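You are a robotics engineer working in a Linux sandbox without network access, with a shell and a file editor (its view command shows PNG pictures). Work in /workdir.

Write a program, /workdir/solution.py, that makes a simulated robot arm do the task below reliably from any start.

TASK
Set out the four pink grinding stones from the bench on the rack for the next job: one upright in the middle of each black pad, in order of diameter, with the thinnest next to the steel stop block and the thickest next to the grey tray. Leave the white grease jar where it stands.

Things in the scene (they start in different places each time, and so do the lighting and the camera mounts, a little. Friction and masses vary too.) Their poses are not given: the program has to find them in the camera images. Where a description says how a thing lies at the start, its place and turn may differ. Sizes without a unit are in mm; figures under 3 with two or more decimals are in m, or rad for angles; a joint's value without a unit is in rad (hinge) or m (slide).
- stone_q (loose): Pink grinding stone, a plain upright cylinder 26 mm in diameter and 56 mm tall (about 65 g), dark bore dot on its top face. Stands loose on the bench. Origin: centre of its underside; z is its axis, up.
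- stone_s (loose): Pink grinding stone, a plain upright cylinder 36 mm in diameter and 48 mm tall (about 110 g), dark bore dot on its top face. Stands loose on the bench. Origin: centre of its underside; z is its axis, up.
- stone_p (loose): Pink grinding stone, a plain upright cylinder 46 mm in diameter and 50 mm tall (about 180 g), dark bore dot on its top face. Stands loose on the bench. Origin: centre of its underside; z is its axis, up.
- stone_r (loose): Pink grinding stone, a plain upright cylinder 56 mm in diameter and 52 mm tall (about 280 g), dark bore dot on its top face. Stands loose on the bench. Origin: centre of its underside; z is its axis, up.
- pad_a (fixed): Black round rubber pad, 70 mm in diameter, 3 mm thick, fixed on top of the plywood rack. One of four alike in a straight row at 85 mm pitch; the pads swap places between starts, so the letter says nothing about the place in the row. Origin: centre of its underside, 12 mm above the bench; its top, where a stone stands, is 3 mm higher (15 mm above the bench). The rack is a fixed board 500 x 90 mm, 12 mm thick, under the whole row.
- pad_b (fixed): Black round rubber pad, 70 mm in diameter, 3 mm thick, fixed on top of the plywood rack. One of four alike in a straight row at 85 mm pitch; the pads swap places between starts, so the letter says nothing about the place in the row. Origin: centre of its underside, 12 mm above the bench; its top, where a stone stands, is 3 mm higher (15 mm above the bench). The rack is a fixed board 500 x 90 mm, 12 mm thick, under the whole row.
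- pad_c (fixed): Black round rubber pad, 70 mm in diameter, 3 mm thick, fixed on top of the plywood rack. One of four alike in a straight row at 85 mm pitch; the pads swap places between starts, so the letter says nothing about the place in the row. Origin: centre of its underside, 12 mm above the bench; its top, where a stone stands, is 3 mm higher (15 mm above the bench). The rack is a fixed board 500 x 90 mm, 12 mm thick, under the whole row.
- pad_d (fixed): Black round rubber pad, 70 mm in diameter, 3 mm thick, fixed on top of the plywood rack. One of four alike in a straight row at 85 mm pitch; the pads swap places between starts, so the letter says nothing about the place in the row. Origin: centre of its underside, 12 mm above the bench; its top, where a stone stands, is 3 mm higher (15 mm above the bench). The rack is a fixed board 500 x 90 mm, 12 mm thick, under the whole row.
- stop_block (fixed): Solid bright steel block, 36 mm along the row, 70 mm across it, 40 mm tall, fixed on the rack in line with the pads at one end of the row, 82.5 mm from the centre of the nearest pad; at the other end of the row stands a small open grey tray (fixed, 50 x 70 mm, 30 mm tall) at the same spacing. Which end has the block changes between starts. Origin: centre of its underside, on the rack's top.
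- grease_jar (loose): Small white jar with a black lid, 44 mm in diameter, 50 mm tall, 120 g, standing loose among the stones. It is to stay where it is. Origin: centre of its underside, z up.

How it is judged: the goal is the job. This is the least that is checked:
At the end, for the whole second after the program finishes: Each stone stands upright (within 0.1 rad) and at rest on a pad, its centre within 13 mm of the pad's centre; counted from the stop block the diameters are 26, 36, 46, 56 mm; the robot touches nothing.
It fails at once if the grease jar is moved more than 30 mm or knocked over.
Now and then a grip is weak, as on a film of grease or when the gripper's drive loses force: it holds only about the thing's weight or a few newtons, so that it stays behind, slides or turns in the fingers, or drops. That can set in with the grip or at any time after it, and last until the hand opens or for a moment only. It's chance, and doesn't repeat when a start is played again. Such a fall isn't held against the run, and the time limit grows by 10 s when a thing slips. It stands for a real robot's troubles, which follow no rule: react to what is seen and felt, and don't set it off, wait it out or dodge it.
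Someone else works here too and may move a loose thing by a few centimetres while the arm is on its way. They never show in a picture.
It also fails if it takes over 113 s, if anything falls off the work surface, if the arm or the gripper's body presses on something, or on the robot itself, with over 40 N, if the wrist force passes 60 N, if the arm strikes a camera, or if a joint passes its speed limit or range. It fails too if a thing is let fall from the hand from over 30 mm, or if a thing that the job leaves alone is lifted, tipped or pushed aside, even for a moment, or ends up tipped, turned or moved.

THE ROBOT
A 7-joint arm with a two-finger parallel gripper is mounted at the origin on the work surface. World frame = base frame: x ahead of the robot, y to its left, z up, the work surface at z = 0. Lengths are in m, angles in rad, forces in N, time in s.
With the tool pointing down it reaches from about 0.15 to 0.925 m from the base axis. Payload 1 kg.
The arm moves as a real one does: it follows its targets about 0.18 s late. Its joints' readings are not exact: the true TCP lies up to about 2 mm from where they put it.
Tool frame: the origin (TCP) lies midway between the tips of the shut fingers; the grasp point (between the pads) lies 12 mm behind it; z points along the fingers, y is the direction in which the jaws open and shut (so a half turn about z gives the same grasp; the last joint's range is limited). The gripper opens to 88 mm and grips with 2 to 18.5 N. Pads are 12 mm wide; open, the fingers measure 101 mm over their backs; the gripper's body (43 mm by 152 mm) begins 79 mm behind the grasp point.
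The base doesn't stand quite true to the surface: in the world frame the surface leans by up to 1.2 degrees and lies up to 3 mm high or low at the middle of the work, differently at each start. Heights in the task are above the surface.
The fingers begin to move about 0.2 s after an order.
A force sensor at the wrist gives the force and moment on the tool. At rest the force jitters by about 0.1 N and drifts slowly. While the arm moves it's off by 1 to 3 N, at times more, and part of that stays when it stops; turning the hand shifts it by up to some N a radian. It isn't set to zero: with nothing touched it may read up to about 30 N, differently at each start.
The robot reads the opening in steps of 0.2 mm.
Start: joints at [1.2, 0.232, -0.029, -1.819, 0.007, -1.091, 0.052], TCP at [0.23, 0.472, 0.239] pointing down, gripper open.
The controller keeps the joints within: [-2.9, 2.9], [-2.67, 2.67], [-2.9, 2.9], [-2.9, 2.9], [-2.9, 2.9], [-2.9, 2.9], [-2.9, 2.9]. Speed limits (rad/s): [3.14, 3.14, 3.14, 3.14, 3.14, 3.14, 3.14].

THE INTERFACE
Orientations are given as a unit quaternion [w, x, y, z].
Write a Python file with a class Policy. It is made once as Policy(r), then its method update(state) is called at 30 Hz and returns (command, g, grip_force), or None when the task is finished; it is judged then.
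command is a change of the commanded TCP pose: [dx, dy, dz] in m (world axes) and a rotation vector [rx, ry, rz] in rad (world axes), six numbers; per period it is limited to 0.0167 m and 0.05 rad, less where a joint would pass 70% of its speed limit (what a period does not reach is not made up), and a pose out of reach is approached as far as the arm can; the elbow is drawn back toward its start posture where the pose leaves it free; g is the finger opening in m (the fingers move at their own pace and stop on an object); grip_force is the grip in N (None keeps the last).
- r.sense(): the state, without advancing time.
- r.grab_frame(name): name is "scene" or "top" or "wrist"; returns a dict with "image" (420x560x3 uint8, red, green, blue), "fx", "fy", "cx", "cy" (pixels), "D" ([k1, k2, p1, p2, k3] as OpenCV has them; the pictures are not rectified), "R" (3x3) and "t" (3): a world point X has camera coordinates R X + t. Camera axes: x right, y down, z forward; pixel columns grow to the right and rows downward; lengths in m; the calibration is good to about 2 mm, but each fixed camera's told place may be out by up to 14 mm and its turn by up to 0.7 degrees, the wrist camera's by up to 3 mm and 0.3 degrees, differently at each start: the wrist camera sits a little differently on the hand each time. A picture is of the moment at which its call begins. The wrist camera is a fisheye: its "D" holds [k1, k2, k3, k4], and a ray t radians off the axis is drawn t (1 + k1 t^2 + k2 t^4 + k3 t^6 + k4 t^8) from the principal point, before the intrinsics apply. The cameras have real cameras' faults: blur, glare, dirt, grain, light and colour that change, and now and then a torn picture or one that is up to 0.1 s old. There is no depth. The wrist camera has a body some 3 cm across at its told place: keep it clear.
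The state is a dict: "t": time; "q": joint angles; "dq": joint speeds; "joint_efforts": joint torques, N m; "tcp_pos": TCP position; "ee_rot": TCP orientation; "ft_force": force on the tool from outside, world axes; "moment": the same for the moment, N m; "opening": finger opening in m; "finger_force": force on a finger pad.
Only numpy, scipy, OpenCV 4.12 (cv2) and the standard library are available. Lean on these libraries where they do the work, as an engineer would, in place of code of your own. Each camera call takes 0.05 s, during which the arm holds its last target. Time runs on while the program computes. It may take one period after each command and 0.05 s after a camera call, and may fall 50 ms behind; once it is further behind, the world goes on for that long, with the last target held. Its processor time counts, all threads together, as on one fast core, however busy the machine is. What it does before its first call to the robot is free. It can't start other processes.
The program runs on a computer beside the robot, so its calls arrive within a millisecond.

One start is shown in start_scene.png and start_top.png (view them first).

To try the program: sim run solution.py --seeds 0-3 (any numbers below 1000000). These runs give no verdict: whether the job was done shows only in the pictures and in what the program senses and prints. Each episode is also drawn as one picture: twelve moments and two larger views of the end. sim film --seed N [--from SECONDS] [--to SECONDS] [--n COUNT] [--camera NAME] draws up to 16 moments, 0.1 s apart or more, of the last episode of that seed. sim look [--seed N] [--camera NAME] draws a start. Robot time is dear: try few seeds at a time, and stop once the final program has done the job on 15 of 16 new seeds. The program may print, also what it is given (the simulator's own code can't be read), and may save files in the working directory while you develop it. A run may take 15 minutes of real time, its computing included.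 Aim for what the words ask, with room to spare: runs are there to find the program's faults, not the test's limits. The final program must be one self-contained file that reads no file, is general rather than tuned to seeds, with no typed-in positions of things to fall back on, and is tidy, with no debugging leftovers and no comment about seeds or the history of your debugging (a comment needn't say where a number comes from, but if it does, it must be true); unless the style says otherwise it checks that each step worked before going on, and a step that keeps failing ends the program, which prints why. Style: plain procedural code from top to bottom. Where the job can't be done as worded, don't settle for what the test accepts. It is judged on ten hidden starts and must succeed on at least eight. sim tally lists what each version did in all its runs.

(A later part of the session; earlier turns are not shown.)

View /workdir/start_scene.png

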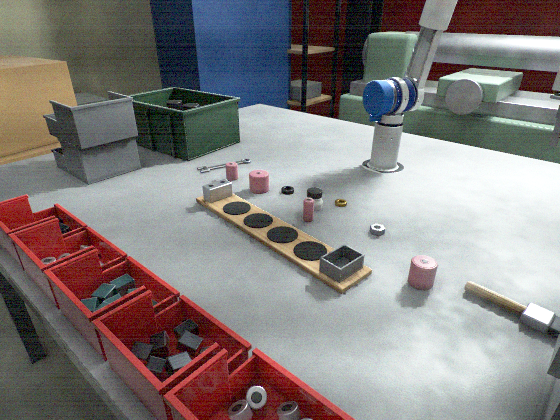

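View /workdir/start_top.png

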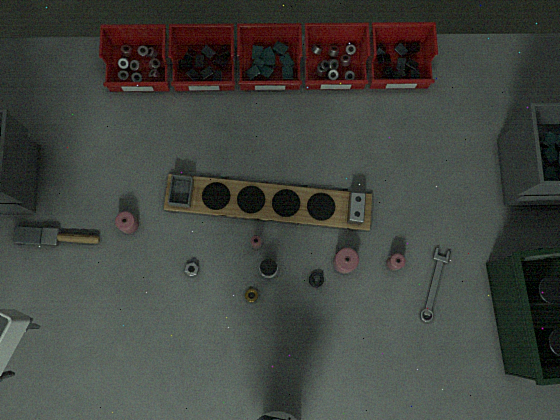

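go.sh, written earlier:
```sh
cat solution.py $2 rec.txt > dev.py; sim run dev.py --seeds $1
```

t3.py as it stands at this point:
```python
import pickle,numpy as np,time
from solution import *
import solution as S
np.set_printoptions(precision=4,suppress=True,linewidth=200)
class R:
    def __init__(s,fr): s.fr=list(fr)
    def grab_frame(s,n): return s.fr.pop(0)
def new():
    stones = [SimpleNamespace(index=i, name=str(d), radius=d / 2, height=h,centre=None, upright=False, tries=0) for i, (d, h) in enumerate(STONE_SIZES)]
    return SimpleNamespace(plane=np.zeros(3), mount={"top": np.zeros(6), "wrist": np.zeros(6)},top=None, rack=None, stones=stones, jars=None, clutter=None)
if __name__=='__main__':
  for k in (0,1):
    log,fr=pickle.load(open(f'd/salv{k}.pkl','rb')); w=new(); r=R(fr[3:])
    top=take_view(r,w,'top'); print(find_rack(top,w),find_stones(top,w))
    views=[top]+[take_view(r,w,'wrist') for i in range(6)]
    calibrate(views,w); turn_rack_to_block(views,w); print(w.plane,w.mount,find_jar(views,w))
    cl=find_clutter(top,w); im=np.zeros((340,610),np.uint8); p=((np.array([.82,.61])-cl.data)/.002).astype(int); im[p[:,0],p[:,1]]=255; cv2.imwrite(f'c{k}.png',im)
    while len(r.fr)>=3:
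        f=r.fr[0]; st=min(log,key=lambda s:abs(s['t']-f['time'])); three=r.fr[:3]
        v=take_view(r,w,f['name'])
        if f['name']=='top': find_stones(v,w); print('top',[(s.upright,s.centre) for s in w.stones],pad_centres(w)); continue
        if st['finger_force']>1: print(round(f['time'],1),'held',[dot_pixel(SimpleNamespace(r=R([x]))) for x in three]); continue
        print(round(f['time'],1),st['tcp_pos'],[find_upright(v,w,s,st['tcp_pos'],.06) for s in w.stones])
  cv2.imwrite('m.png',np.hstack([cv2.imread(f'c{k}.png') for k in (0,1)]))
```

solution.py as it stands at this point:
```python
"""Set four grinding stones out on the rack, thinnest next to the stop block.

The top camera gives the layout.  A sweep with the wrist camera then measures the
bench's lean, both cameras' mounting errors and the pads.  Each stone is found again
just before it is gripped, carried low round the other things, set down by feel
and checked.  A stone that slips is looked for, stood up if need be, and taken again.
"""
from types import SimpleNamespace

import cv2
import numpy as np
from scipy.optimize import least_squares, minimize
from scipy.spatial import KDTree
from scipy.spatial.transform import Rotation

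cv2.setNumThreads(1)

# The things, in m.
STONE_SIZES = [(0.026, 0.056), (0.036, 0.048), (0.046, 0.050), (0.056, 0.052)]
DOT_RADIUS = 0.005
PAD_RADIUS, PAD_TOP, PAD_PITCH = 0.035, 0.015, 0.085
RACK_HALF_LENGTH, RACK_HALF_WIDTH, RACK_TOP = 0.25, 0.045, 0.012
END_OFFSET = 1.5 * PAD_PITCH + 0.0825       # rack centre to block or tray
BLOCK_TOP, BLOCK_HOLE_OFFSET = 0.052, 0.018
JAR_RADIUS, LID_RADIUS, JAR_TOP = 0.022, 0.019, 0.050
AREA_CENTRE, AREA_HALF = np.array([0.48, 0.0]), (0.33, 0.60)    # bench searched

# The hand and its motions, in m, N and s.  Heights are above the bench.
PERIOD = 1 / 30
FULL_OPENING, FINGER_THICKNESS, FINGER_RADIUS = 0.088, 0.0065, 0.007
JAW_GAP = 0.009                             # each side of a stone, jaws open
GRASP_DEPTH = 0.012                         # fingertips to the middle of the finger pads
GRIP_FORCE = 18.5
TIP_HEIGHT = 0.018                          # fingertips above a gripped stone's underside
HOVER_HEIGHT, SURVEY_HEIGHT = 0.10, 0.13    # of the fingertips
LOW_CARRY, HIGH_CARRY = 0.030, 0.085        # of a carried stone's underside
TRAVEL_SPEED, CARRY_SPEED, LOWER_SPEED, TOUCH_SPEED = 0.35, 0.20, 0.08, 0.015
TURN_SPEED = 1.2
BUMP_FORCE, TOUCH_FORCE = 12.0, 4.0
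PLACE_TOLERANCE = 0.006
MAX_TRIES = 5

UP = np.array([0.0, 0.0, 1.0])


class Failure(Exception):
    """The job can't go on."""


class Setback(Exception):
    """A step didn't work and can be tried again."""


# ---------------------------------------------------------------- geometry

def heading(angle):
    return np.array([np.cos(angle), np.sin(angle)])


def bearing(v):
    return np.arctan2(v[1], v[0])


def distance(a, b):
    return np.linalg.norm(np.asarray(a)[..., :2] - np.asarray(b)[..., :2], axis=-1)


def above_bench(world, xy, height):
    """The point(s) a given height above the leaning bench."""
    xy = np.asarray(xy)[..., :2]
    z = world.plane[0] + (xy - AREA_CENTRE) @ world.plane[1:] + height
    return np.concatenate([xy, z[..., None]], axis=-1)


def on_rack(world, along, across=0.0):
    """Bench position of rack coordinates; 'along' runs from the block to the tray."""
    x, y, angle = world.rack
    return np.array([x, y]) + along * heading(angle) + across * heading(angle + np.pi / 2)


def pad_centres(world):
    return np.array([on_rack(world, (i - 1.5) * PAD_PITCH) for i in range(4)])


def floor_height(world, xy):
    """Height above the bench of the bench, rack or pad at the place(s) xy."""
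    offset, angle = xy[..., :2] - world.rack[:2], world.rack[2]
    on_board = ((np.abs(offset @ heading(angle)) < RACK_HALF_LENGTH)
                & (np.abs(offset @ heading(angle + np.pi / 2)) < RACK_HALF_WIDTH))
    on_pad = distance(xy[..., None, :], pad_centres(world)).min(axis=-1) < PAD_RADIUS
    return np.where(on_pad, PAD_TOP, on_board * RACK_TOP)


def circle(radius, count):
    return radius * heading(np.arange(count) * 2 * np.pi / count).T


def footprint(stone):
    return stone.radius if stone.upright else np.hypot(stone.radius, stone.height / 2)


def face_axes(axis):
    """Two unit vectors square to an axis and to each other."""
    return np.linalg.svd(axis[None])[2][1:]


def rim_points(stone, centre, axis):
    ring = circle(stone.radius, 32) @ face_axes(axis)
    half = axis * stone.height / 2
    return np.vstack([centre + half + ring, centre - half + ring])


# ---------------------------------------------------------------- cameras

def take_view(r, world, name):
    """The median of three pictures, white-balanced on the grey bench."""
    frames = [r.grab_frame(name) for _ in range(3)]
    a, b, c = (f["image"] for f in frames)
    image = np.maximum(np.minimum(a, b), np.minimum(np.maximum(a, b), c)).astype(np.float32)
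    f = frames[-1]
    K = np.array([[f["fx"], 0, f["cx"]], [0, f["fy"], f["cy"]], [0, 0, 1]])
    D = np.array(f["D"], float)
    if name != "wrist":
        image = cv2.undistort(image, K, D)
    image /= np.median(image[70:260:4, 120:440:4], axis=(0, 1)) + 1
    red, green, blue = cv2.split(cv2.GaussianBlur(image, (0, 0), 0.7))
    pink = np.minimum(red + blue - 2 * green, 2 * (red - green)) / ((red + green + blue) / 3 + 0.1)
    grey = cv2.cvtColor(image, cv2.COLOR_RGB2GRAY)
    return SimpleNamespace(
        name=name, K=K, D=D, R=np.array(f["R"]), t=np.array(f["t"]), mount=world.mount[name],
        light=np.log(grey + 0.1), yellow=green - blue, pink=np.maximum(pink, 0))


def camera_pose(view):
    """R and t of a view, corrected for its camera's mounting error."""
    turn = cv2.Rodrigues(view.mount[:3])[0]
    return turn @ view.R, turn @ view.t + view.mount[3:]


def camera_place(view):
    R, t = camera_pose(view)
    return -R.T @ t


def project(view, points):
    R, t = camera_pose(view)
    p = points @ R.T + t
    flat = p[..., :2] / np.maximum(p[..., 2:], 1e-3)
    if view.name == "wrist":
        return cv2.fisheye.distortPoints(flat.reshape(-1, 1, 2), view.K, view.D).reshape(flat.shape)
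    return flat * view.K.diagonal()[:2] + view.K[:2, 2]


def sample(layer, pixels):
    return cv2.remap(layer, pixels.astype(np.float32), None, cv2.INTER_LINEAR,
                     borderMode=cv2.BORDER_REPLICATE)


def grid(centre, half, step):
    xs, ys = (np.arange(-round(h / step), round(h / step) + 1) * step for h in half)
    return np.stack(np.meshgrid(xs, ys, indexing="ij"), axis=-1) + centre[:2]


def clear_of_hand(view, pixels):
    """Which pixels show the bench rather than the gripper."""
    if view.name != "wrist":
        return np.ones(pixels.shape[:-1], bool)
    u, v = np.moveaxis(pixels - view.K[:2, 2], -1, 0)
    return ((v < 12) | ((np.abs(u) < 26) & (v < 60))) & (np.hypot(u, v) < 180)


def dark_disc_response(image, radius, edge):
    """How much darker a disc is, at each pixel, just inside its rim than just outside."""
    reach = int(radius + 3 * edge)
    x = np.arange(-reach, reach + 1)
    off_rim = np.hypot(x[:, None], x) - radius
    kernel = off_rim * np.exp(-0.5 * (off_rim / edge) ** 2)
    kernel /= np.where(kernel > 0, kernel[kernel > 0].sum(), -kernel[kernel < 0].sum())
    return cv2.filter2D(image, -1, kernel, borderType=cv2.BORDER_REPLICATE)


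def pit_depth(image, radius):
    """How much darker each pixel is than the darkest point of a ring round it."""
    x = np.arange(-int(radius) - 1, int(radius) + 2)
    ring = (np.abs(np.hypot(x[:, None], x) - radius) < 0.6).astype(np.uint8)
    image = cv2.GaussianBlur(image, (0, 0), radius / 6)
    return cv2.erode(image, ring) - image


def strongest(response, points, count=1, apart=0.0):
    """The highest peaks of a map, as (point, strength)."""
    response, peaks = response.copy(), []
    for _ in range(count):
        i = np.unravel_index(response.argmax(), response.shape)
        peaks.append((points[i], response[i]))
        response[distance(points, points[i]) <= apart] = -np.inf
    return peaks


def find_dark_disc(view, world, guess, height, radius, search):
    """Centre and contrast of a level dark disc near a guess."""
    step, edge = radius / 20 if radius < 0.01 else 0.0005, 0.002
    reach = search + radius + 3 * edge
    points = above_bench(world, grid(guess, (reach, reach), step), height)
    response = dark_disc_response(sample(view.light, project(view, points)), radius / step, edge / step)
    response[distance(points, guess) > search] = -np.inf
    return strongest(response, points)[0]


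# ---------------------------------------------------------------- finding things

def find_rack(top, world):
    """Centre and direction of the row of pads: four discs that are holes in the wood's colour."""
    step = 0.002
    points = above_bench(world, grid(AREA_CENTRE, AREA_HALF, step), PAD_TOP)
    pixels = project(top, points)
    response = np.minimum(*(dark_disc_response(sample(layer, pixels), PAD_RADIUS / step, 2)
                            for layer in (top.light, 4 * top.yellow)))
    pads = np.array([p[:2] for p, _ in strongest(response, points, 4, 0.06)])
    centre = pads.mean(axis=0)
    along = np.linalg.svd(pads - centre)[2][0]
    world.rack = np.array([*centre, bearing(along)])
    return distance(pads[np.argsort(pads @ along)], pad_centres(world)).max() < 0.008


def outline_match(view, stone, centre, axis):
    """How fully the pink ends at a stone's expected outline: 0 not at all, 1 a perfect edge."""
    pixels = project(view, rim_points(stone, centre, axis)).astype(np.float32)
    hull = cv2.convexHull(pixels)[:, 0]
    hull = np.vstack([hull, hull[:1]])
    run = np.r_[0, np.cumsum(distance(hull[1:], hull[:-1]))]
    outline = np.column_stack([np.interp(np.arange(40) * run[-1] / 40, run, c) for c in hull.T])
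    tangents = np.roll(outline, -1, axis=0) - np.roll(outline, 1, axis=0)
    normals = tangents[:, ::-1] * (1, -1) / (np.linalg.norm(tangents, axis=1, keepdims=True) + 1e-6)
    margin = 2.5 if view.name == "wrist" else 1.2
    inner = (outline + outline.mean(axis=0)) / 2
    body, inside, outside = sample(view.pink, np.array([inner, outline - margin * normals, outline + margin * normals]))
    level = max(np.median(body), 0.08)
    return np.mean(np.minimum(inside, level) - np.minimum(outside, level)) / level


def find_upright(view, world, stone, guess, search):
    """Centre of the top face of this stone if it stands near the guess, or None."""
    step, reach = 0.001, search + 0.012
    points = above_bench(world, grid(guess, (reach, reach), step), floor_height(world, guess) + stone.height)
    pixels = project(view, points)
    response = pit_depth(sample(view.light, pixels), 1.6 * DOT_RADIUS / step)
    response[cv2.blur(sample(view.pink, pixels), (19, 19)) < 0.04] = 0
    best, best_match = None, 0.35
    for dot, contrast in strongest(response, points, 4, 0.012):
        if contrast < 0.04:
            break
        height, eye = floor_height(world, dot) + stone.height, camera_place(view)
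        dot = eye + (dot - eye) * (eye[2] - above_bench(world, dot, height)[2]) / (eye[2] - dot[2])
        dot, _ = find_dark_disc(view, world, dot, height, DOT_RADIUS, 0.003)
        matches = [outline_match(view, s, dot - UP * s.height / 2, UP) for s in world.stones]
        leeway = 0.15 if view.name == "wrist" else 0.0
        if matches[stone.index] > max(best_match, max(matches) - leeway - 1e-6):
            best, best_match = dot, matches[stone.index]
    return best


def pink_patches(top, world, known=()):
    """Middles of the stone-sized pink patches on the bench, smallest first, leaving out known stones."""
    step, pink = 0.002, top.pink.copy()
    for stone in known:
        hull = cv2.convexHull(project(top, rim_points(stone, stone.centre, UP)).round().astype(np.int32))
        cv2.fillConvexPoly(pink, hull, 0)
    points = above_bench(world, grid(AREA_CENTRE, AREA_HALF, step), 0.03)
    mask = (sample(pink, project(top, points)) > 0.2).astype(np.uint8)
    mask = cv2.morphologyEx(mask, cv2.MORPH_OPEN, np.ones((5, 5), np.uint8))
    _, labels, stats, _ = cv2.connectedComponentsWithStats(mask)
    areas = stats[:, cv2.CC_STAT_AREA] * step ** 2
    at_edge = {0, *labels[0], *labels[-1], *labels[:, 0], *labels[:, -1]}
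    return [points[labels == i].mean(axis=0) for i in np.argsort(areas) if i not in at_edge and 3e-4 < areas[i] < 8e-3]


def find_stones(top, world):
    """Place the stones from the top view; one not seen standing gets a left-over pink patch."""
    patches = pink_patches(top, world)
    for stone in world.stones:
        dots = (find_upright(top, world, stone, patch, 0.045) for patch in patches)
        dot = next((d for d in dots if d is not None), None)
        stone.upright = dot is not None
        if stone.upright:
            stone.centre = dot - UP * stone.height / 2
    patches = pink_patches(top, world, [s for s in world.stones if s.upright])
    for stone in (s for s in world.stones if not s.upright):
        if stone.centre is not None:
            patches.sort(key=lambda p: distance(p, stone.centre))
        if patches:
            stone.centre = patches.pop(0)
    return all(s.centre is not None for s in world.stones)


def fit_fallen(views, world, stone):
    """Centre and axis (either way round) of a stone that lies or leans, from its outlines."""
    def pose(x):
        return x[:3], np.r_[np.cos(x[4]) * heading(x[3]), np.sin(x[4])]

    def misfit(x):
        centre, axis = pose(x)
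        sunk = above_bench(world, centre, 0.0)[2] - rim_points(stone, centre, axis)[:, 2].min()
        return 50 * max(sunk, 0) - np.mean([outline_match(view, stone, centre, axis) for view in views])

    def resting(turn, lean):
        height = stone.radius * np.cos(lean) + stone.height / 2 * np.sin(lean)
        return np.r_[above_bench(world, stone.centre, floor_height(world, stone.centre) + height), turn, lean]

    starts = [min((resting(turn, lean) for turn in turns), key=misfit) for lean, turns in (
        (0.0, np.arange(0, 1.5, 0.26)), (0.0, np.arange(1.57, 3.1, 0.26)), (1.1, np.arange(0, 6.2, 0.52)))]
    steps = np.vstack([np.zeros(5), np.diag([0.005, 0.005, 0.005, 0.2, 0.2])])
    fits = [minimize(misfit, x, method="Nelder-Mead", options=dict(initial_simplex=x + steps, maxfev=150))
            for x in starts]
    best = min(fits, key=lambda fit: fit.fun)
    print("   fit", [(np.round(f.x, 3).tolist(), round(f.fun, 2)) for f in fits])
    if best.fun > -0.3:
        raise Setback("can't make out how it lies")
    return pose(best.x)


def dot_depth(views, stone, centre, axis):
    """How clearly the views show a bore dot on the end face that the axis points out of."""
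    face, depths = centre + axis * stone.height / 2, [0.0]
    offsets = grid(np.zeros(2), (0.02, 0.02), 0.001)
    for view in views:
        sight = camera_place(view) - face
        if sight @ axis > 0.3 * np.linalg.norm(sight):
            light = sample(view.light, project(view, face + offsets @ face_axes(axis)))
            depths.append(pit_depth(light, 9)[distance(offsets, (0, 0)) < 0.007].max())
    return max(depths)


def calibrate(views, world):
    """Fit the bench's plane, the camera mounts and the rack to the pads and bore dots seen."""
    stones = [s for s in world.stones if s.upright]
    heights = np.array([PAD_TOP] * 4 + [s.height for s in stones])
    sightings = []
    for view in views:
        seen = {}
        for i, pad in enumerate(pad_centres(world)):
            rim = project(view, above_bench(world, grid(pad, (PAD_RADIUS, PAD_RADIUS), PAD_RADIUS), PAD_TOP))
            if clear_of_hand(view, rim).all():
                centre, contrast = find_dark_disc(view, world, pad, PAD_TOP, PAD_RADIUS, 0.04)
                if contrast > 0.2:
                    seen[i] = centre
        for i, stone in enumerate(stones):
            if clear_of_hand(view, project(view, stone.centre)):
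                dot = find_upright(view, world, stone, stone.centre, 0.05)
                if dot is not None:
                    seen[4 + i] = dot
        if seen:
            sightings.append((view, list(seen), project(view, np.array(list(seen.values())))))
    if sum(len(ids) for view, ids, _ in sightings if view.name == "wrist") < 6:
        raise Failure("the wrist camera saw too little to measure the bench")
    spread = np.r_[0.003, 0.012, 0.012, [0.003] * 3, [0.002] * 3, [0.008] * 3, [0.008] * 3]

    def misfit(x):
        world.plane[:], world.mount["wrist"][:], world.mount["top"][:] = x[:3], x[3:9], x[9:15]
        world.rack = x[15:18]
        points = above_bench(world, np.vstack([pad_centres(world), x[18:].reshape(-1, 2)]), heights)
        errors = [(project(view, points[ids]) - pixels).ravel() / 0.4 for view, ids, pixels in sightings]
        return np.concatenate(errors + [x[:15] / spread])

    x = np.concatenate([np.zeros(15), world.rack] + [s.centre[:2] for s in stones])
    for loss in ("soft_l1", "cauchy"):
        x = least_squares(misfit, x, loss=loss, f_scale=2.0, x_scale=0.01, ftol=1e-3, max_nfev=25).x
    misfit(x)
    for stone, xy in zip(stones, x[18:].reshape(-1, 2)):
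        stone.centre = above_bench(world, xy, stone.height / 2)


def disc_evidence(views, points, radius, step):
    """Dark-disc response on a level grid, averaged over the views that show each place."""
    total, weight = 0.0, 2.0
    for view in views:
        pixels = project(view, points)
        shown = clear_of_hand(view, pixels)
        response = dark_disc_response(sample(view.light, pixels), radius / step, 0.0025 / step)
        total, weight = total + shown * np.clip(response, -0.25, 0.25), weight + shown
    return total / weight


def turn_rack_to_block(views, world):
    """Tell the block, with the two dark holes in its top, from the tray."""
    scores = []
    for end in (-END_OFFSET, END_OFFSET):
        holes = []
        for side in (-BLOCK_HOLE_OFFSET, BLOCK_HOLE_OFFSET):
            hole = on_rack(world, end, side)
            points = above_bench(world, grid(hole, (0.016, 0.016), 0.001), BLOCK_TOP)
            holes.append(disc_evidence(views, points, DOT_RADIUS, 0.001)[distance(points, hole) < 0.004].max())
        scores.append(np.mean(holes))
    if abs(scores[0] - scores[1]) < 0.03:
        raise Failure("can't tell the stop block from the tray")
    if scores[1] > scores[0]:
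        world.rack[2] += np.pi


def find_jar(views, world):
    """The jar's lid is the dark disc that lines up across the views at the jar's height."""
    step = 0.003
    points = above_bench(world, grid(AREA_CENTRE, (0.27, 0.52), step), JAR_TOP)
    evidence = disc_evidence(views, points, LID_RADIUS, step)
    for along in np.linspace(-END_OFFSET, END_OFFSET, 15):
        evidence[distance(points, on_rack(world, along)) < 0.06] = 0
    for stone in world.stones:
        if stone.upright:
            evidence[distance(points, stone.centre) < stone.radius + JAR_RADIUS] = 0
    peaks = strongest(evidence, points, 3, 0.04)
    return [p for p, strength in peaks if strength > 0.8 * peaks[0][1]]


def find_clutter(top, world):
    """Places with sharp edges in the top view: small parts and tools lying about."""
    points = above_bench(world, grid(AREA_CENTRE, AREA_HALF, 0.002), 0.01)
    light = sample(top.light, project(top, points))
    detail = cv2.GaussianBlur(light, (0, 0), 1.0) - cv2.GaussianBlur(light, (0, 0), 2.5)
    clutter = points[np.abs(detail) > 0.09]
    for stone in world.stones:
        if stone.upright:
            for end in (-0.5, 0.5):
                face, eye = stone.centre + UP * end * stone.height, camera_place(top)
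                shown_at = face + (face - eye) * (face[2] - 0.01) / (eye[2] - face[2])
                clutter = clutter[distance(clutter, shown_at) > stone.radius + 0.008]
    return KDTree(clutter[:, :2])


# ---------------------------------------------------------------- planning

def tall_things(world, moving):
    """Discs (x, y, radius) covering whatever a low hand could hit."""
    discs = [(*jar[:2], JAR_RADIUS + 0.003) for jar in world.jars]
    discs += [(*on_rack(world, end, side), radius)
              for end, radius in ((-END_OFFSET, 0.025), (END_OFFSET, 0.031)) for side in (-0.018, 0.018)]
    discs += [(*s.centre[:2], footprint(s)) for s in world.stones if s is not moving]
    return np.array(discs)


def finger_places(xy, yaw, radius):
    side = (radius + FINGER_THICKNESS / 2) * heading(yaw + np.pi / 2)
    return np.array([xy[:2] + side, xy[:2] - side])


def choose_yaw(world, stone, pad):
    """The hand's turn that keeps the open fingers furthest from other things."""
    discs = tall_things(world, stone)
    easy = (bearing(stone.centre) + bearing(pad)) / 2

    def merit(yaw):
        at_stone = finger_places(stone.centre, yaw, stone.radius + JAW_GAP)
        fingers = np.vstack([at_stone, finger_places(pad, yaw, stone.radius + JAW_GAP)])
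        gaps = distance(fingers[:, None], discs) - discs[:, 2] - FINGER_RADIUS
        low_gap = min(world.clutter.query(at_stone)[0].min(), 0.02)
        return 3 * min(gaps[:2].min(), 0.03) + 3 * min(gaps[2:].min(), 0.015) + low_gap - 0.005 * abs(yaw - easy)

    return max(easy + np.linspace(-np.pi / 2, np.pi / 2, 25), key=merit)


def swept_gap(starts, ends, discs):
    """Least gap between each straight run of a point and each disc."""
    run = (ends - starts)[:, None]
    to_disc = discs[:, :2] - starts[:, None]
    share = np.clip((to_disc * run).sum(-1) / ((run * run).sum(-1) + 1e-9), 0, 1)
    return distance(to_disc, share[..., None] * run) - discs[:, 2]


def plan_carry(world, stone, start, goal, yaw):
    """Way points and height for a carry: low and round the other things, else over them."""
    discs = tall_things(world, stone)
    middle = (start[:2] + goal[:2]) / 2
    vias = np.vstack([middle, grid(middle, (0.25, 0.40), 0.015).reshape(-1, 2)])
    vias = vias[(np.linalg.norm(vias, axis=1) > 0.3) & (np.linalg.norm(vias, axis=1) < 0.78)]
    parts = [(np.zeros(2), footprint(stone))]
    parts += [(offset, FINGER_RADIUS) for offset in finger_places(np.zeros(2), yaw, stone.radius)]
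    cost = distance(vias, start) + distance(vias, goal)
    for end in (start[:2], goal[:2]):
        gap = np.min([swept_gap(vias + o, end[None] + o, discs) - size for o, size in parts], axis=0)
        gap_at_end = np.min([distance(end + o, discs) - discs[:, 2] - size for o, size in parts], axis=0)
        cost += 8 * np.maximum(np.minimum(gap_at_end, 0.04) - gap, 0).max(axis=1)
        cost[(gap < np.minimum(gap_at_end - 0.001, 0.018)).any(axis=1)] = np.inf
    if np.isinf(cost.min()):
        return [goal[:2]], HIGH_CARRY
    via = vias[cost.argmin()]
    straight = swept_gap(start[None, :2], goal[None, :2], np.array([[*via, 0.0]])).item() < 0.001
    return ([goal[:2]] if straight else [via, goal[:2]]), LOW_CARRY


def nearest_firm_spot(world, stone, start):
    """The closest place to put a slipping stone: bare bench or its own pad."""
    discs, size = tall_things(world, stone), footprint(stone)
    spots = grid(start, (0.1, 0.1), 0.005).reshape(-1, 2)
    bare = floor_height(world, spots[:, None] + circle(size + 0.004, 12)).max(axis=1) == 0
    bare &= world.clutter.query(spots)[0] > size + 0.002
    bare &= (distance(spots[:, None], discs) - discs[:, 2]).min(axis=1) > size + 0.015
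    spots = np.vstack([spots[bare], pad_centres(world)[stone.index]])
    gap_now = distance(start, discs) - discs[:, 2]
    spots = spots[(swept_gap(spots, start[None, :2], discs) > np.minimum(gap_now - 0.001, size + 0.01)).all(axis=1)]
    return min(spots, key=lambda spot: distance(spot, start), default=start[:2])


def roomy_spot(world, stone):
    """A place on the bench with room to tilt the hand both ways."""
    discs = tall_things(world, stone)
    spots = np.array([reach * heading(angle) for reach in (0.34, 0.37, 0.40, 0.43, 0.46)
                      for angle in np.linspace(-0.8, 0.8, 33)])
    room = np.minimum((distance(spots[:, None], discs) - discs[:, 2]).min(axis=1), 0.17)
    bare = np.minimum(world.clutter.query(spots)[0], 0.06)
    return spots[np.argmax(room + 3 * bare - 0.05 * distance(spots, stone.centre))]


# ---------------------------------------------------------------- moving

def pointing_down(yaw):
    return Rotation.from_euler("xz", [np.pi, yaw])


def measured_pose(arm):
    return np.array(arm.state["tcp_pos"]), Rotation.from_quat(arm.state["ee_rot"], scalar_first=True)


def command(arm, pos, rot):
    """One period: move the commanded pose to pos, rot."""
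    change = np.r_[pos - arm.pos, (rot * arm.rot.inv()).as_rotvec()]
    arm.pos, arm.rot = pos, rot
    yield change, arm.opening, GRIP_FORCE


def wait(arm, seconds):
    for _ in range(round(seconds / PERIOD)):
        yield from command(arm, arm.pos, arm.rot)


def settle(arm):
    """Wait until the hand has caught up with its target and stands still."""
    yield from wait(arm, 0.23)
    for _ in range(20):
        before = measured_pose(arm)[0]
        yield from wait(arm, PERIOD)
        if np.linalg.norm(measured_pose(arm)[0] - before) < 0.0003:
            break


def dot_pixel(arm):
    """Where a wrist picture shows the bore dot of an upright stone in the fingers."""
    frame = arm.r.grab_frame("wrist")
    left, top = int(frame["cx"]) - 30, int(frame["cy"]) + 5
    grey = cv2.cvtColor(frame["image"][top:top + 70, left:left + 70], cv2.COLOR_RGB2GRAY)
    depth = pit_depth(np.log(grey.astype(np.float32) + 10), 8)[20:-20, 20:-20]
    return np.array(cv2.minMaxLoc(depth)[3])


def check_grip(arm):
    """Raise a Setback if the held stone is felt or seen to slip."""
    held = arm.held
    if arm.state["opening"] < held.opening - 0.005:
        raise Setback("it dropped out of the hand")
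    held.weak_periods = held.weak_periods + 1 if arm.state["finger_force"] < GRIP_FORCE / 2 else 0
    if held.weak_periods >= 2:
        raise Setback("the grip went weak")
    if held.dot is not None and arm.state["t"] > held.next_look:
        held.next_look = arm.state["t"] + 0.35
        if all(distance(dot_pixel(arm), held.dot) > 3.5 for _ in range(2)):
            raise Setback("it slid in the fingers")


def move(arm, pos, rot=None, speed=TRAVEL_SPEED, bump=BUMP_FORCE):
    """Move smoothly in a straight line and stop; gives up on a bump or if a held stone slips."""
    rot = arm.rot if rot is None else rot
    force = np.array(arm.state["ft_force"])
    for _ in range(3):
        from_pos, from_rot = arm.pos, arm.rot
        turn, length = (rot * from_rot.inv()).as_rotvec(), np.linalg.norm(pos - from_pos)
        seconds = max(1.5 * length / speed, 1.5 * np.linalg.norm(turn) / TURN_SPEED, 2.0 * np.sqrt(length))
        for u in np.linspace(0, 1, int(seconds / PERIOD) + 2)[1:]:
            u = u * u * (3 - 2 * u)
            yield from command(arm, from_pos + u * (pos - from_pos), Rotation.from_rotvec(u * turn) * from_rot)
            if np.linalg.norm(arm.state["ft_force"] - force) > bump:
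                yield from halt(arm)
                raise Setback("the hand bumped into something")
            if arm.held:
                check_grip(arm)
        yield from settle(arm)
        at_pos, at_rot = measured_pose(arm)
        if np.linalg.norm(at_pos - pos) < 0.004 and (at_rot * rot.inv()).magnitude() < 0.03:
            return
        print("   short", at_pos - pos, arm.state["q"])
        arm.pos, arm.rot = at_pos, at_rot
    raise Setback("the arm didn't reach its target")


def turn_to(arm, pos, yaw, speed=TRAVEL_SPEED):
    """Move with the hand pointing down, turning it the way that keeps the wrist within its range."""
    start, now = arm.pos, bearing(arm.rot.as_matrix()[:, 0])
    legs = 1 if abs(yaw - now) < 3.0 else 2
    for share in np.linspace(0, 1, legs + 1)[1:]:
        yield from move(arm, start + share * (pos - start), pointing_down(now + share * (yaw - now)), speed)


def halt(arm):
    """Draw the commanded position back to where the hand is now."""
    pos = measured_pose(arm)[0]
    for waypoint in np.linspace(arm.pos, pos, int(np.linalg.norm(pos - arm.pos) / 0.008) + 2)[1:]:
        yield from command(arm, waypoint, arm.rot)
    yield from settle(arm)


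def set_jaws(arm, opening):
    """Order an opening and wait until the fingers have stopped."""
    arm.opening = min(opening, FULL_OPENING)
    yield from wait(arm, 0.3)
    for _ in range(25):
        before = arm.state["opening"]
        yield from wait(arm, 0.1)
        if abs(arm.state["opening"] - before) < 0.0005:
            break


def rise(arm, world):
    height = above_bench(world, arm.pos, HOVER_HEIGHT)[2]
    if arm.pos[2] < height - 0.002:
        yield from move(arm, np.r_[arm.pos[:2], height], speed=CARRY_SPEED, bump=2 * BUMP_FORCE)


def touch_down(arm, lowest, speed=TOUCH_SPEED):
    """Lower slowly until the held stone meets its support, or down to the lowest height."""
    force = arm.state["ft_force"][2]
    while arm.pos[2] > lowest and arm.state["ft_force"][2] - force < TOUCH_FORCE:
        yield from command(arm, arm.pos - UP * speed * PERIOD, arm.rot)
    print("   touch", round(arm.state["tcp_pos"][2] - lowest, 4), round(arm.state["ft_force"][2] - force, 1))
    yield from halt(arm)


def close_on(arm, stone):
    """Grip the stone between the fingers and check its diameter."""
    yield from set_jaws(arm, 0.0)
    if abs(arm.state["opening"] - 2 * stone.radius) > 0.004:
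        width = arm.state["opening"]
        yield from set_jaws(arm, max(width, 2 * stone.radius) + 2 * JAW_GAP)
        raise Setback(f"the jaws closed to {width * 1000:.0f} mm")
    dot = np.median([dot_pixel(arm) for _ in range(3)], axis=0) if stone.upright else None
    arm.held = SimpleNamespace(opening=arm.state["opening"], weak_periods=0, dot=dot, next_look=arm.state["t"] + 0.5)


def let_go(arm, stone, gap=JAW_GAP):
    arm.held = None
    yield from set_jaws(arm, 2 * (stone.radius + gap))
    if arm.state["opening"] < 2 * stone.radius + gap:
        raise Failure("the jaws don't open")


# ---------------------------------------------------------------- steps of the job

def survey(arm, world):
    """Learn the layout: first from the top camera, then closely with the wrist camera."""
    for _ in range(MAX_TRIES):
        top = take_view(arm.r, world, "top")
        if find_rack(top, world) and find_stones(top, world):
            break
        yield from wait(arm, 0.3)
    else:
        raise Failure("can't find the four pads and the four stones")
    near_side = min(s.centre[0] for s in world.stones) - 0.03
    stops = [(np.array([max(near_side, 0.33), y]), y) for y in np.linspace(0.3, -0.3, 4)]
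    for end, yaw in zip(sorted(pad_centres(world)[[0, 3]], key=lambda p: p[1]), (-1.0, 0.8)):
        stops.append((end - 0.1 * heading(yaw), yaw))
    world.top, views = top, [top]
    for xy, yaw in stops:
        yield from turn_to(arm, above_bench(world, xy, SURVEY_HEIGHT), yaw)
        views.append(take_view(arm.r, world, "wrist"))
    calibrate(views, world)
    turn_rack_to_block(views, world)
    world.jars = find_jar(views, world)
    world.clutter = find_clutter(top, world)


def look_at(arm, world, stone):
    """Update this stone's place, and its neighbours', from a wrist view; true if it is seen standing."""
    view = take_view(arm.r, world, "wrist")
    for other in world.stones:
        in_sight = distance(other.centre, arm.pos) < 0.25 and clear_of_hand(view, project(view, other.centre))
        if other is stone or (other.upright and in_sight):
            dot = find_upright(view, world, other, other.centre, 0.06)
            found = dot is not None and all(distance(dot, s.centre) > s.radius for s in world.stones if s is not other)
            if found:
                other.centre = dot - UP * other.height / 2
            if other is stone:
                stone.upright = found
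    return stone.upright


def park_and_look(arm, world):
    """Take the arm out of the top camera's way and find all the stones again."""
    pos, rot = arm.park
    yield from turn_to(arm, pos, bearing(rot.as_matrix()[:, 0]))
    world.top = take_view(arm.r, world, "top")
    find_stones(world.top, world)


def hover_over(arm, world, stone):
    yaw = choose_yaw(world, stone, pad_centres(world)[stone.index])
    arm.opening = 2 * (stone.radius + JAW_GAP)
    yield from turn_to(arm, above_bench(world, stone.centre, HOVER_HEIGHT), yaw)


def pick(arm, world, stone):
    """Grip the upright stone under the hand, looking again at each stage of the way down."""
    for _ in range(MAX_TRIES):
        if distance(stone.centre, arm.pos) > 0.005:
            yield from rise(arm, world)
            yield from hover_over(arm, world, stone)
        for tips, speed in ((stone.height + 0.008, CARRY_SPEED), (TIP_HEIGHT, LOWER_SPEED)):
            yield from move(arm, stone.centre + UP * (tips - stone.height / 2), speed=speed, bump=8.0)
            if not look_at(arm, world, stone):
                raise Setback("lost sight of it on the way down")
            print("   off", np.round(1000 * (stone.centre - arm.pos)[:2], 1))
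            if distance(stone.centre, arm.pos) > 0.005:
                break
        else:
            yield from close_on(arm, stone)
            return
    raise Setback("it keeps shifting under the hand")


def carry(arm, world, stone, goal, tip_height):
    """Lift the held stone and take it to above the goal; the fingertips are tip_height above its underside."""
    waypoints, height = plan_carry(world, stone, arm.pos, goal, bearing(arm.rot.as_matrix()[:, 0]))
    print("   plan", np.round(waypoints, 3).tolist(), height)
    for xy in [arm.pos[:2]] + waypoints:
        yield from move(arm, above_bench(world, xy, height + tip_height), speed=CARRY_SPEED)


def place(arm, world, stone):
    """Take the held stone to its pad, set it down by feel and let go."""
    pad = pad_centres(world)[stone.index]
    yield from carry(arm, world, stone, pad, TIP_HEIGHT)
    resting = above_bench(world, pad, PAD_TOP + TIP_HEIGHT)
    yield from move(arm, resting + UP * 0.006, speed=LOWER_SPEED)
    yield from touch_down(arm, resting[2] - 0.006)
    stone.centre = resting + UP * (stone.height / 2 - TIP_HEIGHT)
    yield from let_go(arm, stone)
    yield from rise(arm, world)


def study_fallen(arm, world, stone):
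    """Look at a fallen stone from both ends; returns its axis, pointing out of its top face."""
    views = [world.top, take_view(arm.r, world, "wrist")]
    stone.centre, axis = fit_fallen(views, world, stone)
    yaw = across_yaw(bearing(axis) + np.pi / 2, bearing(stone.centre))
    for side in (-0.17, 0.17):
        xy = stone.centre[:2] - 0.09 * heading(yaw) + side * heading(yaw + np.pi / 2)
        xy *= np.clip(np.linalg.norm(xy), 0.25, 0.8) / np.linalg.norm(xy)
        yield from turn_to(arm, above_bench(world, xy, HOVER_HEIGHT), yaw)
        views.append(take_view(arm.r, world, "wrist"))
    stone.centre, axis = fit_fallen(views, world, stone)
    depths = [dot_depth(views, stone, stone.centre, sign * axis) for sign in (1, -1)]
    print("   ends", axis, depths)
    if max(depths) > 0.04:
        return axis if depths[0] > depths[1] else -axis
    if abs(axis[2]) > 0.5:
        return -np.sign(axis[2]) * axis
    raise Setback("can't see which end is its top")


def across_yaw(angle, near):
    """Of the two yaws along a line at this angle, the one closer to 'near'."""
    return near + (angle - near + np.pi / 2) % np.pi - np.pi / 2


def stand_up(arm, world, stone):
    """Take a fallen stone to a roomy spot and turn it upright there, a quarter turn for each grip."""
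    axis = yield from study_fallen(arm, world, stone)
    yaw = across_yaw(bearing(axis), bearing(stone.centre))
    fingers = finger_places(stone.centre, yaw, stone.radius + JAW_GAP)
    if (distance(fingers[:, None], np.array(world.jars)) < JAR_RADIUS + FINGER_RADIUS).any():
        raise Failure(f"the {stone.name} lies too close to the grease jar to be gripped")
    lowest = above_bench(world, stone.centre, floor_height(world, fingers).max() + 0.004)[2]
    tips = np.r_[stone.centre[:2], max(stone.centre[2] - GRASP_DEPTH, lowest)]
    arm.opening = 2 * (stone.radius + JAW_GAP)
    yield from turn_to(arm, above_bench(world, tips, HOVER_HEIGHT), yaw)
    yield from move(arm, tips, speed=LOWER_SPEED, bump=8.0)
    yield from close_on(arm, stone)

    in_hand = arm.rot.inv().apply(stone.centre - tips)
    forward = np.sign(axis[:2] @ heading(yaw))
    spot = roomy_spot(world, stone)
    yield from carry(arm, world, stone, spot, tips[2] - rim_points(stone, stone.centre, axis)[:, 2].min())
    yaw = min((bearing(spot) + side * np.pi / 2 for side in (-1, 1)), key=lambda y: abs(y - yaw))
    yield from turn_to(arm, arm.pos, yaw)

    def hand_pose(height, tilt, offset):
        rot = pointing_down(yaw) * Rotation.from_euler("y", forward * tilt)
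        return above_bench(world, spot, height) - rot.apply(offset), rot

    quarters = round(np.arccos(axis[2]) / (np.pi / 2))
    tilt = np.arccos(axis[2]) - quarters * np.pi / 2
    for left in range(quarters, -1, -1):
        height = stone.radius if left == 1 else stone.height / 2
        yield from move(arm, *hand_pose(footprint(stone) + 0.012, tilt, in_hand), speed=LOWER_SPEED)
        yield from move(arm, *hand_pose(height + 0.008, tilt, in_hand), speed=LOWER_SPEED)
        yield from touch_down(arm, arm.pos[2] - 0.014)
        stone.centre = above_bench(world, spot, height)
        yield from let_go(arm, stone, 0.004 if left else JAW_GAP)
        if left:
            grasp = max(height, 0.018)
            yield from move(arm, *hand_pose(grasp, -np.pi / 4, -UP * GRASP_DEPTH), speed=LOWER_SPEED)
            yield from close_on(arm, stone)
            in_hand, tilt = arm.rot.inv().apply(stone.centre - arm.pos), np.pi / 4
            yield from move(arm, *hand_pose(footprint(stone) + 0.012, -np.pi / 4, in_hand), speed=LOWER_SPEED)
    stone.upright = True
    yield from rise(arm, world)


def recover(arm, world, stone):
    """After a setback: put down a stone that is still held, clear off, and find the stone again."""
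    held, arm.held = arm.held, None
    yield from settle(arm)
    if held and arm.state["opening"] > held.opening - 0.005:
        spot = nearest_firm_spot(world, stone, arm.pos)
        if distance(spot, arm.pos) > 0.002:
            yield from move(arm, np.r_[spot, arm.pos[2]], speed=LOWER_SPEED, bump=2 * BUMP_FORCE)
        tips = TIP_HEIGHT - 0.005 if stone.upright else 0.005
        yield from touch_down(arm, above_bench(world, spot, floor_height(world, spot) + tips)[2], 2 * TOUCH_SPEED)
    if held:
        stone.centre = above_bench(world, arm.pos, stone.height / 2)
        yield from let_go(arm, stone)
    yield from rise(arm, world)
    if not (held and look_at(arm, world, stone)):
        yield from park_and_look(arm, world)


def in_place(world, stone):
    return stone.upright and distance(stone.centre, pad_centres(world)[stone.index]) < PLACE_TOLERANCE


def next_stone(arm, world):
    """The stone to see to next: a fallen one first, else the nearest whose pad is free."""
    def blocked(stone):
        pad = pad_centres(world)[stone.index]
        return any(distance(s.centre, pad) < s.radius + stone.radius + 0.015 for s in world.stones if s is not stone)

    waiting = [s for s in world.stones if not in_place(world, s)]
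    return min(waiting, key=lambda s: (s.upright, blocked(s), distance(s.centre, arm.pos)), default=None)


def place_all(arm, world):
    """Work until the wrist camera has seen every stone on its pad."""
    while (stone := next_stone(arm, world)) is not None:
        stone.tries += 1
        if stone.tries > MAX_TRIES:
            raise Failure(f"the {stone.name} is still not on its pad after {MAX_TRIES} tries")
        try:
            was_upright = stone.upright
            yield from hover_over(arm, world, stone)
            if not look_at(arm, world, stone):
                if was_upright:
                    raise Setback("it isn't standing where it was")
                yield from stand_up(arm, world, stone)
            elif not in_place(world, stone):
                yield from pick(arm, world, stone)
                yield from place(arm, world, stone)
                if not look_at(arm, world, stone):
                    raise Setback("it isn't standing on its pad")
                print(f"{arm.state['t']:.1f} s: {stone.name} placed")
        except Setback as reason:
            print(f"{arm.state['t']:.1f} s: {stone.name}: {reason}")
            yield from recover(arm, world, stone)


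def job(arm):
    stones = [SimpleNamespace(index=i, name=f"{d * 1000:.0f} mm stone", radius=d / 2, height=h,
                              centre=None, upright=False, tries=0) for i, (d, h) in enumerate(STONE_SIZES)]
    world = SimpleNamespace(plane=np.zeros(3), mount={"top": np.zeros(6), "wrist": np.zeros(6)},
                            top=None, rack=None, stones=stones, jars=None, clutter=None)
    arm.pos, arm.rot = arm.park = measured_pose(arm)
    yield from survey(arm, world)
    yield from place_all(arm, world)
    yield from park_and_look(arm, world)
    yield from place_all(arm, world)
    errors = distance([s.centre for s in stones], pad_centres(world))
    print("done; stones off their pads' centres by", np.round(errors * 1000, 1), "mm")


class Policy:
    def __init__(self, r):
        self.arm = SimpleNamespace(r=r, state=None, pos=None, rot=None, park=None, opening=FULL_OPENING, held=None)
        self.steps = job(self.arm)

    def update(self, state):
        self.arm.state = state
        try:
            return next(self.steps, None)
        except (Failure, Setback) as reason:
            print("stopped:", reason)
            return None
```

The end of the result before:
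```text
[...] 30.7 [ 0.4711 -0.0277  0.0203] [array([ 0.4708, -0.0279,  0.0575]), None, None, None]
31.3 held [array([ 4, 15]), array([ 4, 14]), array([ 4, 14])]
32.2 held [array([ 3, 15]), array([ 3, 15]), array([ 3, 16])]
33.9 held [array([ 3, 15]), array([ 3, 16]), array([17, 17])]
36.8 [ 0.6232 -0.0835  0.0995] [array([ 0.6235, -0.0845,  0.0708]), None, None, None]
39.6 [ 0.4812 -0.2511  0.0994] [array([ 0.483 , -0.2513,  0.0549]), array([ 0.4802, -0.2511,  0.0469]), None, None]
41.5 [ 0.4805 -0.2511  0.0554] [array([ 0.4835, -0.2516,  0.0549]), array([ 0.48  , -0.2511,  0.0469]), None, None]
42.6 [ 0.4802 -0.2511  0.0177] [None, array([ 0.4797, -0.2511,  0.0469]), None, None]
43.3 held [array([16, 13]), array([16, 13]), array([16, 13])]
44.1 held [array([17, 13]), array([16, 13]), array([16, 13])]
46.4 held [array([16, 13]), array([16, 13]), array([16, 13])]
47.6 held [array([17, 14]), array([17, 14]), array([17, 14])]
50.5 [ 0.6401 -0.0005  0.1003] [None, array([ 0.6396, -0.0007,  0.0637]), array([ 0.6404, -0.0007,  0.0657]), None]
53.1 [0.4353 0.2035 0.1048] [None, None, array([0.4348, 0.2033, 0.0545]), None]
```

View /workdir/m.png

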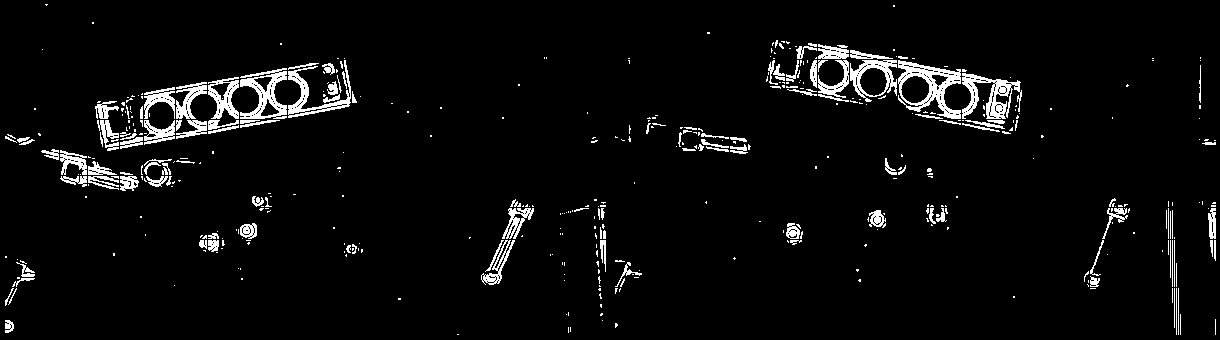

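```bash
cd /workdir; cat > ed.py <<'E'
s=open('solution.py').read()
def between(a,b,new):
    global s
    i=s.index(a); j=s.index(b,i) if b else len(s)
    s=s[:i]+new+s[j:]
def rep(a,b):
    global s
    assert s.count(a)==1,(a,s.count(a))
    s=s.replace(a,b)
def save(): open('solution.py','w').write(s)
E
python3 - <<'E'
exec(open('ed.py').read())
rep('''    mask = cv2.morphologyEx(mask, cv2.MORPH_OPEN, np.ones((5, 5), np.uint8))
''','''    cv2.drawContours(mask, cv2.findContours(mask, cv2.RETR_EXTERNAL, cv2.CHAIN_APPROX_SIMPLE)[0], -1, 1, cv2.FILLED)
    mask = cv2.morphologyEx(mask, cv2.MORPH_OPEN, np.ones((4, 4), np.uint8))
''')
rep('''        matches = [outline_match(view, s, dot - UP * s.height / 2, UP) for s in world.stones]
        leeway = 0.15 if view.name == "wrist" else 0.0
        if matches[stone.index] > max(best_match, max(matches) - leeway - 1e-6):
            best, best_match = dot, matches[stone.index]
''','''        match = outline_match(view, stone, dot - UP * stone.height / 2, UP)
        others = [s for s in world.stones if s is not stone]
        if view.name == "wrist":    # its colours are too blurred to tell sizes apart
            is_other = any(distance(dot, s.centre) < s.radius + stone.radius - 0.01 for s in others)
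        else:
            is_other = any(outline_match(view, s, dot - UP * s.height / 2, UP) > match for s in others)
        if match > best_match and not is_other:
            best, best_match = dot, match
''')
rep('''            found = dot is not None and all(distance(dot, s.centre) > s.radius for s in world.stones if s is not other)
            if found:
                other.centre = dot - UP * other.height / 2
            if other is stone:
                stone.upright = found
''','''            if dot is not None:
                other.centre, other.pixel = dot - UP * other.height / 2, project(view, dot)
            if other is stone:
                stone.upright = dot is not None
''')
rep("centre=None, upright=False, tries=0)","centre=None, pixel=None, upright=False, tries=0)")
between("def dot_pixel","def check_grip",'''def dot_pixel(arm, near):
    """Where a wrist picture shows the bore dot of the stone in the fingers, close to a given pixel."""
    grey = cv2.cvtColor(arm.r.grab_frame("wrist")["image"], cv2.COLOR_RGB2GRAY)
    u, v = np.round(near).astype(int)
    patch = np.log(grey[v - 24:v + 25, u - 20:u + 21].astype(np.float32) + 10)
    return np.array([u - 5, v - 9]) + cv2.minMaxLoc(pit_depth(patch, 8)[15:-15, 15:-15])[3]


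''')
rep("distance(dot_pixel(arm), held.dot)","distance(dot_pixel(arm, held.dot), held.dot)")
rep("[dot_pixel(arm) for _","[dot_pixel(arm, stone.pixel) for _")
rep("    light = sample(top.light, project(top, points))\n    detail","    light = sample(cv2.medianBlur(top.light, 3), project(top, points))\n    detail")
rep("np.abs(detail) > 0.09","np.abs(detail) > 0.06")
save()
E
sed -i 's/dot_pixel(SimpleNamespace(r=R(\[x\])))/dot_pixel(SimpleNamespace(r=R([x])),(286,248))/; s/\[find_upright(v,w,s,st\[.tcp_pos.\],.06) for s in w.stones\]/""/' t3.py; python3 t3.py | grep -v "\] $"; sh go.sh 0-3
```

```text
True True
[-0.0004 -0.0216  0.0004] {'top': array([-0.0057, -0.0097,  0.0028, -0.0056,  0.0046,  0.005 ]), 'wrist': array([-0.0001,  0.0003, -0.003 , -0.0024,  0.0002, -0.0001])} [array([0.468, 0.288, 0.05 ])]
23.2 held [array([285, 248]), array([285, 248]), array([285, 248])]
24.1 held [array([285, 248]), array([285, 248]), array([285, 248])]
26.3 held [array([285, 248]), array([285, 248]), array([285, 248])]
34.5 held [array([285, 247]), array([286, 247]), array([285, 247])]
35.4 held [array([285, 247]), array([285, 247]), array([285, 247])]
36.5 held [array([286, 247]), array([286, 247]), array([285, 247])]
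38.9 held [array([285, 246]), array([285, 246]), array([285, 246])]
top [(True, array([0.6349, 0.0365, 0.0393])), (True, array([ 0.4591, -0.0447,  0.0241])), (True, array([ 0.3949, -0.3562,  0.0263])), (True, array([0.5881, 0.2876, 0.0384]))] [[0.634  0.0356]
 [0.6185 0.1192]
 [0.603  0.2028]
 [0.5875 0.2863]]
51.7 held [array([285, 246]), array([285, 246]), array([285, 246])]
52.5 held [array([285, 246]), array([285, 246]), array([285, 246])]
53.0 held [array([285, 246]), array([285, 246]), array([285, 246])]
True True
[ 0.0019 -0.0074  0.0111] {'top': array([ 0.0026, -0.0002,  0.0104, -0.0001, -0.0045, -0.0014]), 'wrist': array([ 0.0004, -0.0025, -0.0046,  0.0006,  0.001 , -0.0004])} [array([0.489 , 0.039 , 0.0522])]
22.7 held [array([287, 249]), array([287, 249]), array([288, 249])]
23.6 held [array([291, 257]), array([291, 257]), array([291, 257])]
31.3 held [array([288, 249]), array([289, 249]), array([289, 249])]
32.2 held [array([288, 250]), array([288, 249]), array([288, 250])]
33.9 held [array([287, 249]), array([287, 249]), array([287, 249])]
43.3 held [array([286, 245]), array([286, 245]), array([286, 245])]
44.1 held [array([287, 245]), array([286, 245]), array([286, 245])]
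46.4 held [array([286, 245]), array([286, 245]), array([286, 245])]
47.6 held [array([287, 246]), array([287, 246]), array([287, 246])]
seed 0: ran (59.13 s, 1.22 s of it while the program computed)
  peaks (forces smoothed over 0.04 s; joint_speed as a share of its limit): {'wrist_N': 7.47, 'joint_speed': 0.41}
  printed:
       off [0.  0.3]
       off [ 0.  -0.3]
       plan [[0.624, -0.084]] 0.03
       touch 0.0073 5.7
    20.7 s: 26 mm stone placed
       off [ 0.  -0.2]
       off [-0.2  0.2]
       plan [[0.56, -0.006], [0.64, -0.0]] 0.03
       touch 0.0071 4.0
    31.9 s: 36 mm stone placed
       off [0.3 0.3]
       off [ 0.  -0.3]
       plan [[0.656, 0.083]] 0.03
       touch 0.0079 6.3
    42.3 s: 46 mm stone placed
       off [0. 0.]
       off [ 0.3 -0.2]
       plan [[0.554, 0.189], [0.673, 0.167]] 0.03
       touch 0.0086 4.5
    54.5 s: 56 mm stone placed
    done; stones off their pads' centres by [2.2 2.1 1.8 2.3] mm
    d/run_1799220453881.pkl plane [ 0.0018 -0.0072  0.0109] wrist [ 0.0006 -0.0026 -0.0043  0.0006  0.001  -0.0004] jars [[0.489, 0.039, 0.052]]
seed 1: ran (62.85 s, 1.23 s of it while the program computed)
  peaks (forces smoothed over 0.04 s; joint_speed as a share of its limit): {'wrist_N': 8.91, 'joint_speed': 0.39}
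  printed:
       off [0.3 0.3]
       off [-0.2 -0.3]
       plan [[0.634, 0.035]] 0.03
       touch 0.0076 6.9
    21.7 s: 26 mm stone placed
       off [0.5 0.3]
       off [-0.5 -0.3]
       plan [[0.548, 0.089], [0.587, 0.286]] 0.03
       touch 0.0062 4.5
    32.8 s: 56 mm stone placed
       off [ 0.  -0.3]
       off [0. 0.]
       plan [[0.538, 0.052], [0.618, 0.119]] 0.03
       touch 0.0069 6.1
    43.6 s: 36 mm stone placed
       off [-0.2  0. ]
       off [-0.2  0. ]
       plan [[0.543, 0.178], [0.603, 0.203]] 0.03
       touch 0.0063 7.4
    58.6 s: 46 mm stone placed
    done; stones off their pads' centres by [1.2 1.2 1.  0.7] mm
    d/run_1799220459345.pkl plane [-0.0004 -0.0211  0.0004] wrist [-0.0003  0.0003 -0.0029 -0.0027 -0.0001 -0.0002] jars [[0.468, 0.288, 0.05]]
seed 2: ran (68.01 s, 1.31 s of it while the program computed)
  peaks (forces smoothed over 0.04 s; joint_speed as a share of its limit): {'wrist_N': 11.47, 'joint_speed': 0.49}; upsets: ['stone_q was moved 19 mm at 22.4 s']
  printed:
       off [0.3 0. ]
       off [-0.2 -0.3]
       plan [[0.43, 0.156], [0.524, 0.11]] 0.03
       touch 0.0037 5.3
    21.4 s: 36 mm stone placed
       off [-0.5  0. ]
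       off [-0.2  0. ]
       plan [[0.617, 0.137], [0.537, 0.194]] 0.03
       touch 0.0103 7.2
    34.5 s: 26 mm stone placed
       off [-0.5 -0.2]
       off [ 0.  -0.5]
       plan [[0.304, -0.029], [0.496, -0.058]] 0.03
       touch 0.0068 10.8
    49.0 s: 56 mm stone placed
       off [-0.5  0.2]
       off [0. 0.]
       plan [[0.653, -0.065], [0.51, 0.026]] 0.03
       touch 0.0074 5.3
    63.4 s: 46 mm stone placed
    done; stones off their pads' centres by [1.8 0.9 1.3 1.3] mm
    d/run_1799220472379.pkl plane [-0.0016 -0.0027  0.0117] wrist [-0.0003  0.0012  0.0008 -0.0001  0.0009  0.0013] jars [[0.408, 0.051, 0.049]]
seed 3: ran (60.04 s, 1.32 s of it while the program computed)
  peaks (forces smoothed over 0.04 s; joint_speed as a share of its limit): {'wrist_N': 8.6, 'joint_speed': 0.43}; upsets: ['stone_q was moved 25 mm at 2.4 s']
  printed:
       off [ 0.  -0.5]
       off [-0.2  0. ]
       plan [[0.632, -0.042], [0.664, -0.118]] 0.03
       touch 0.0135 4.5
    22.6 s: 56 mm stone placed
       off [0.2 0. ]
       off [-0.2  0. ]
       plan [[0.658, 0.052]] 0.03
       touch 0.0073 5.3
    32.1 s: 36 mm stone placed
       off [ 0.5 -0.5]
       off [-0.2 -0.3]
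       plan [[0.655, 0.137]] 0.03
       touch 0.0086 5.7
    42.7 s: 26 mm stone placed
       off [0.3 0. ]
       off [-0.2  0. ]
       plan [[0.607, -0.038], [0.661, -0.033]] 0.03
       touch 0.0084 5.7
    54.9 s: 46 mm stone placed
    done; stones off their pads' centres by [0.9 2.6 1.6 2. ] mm
    d/run_1799220455187.pkl plane [-0.0017  0.0101  0.0065] wrist [ 0.001  -0.0017 -0.0033 -0.0003 -0.001   0.0006] jars [[0.444, 0.264, 0.05]]
seed 0 drawn, picture: /workdir/pics/film_14_0.png
seed 1 drawn, picture: /workdir/pics/film_14_1.png
seed 2 drawn, picture: /workdir/pics/film_14_2.png
seed 3 drawn, picture: /workdir/pics/film_14_3.png
4 run
```

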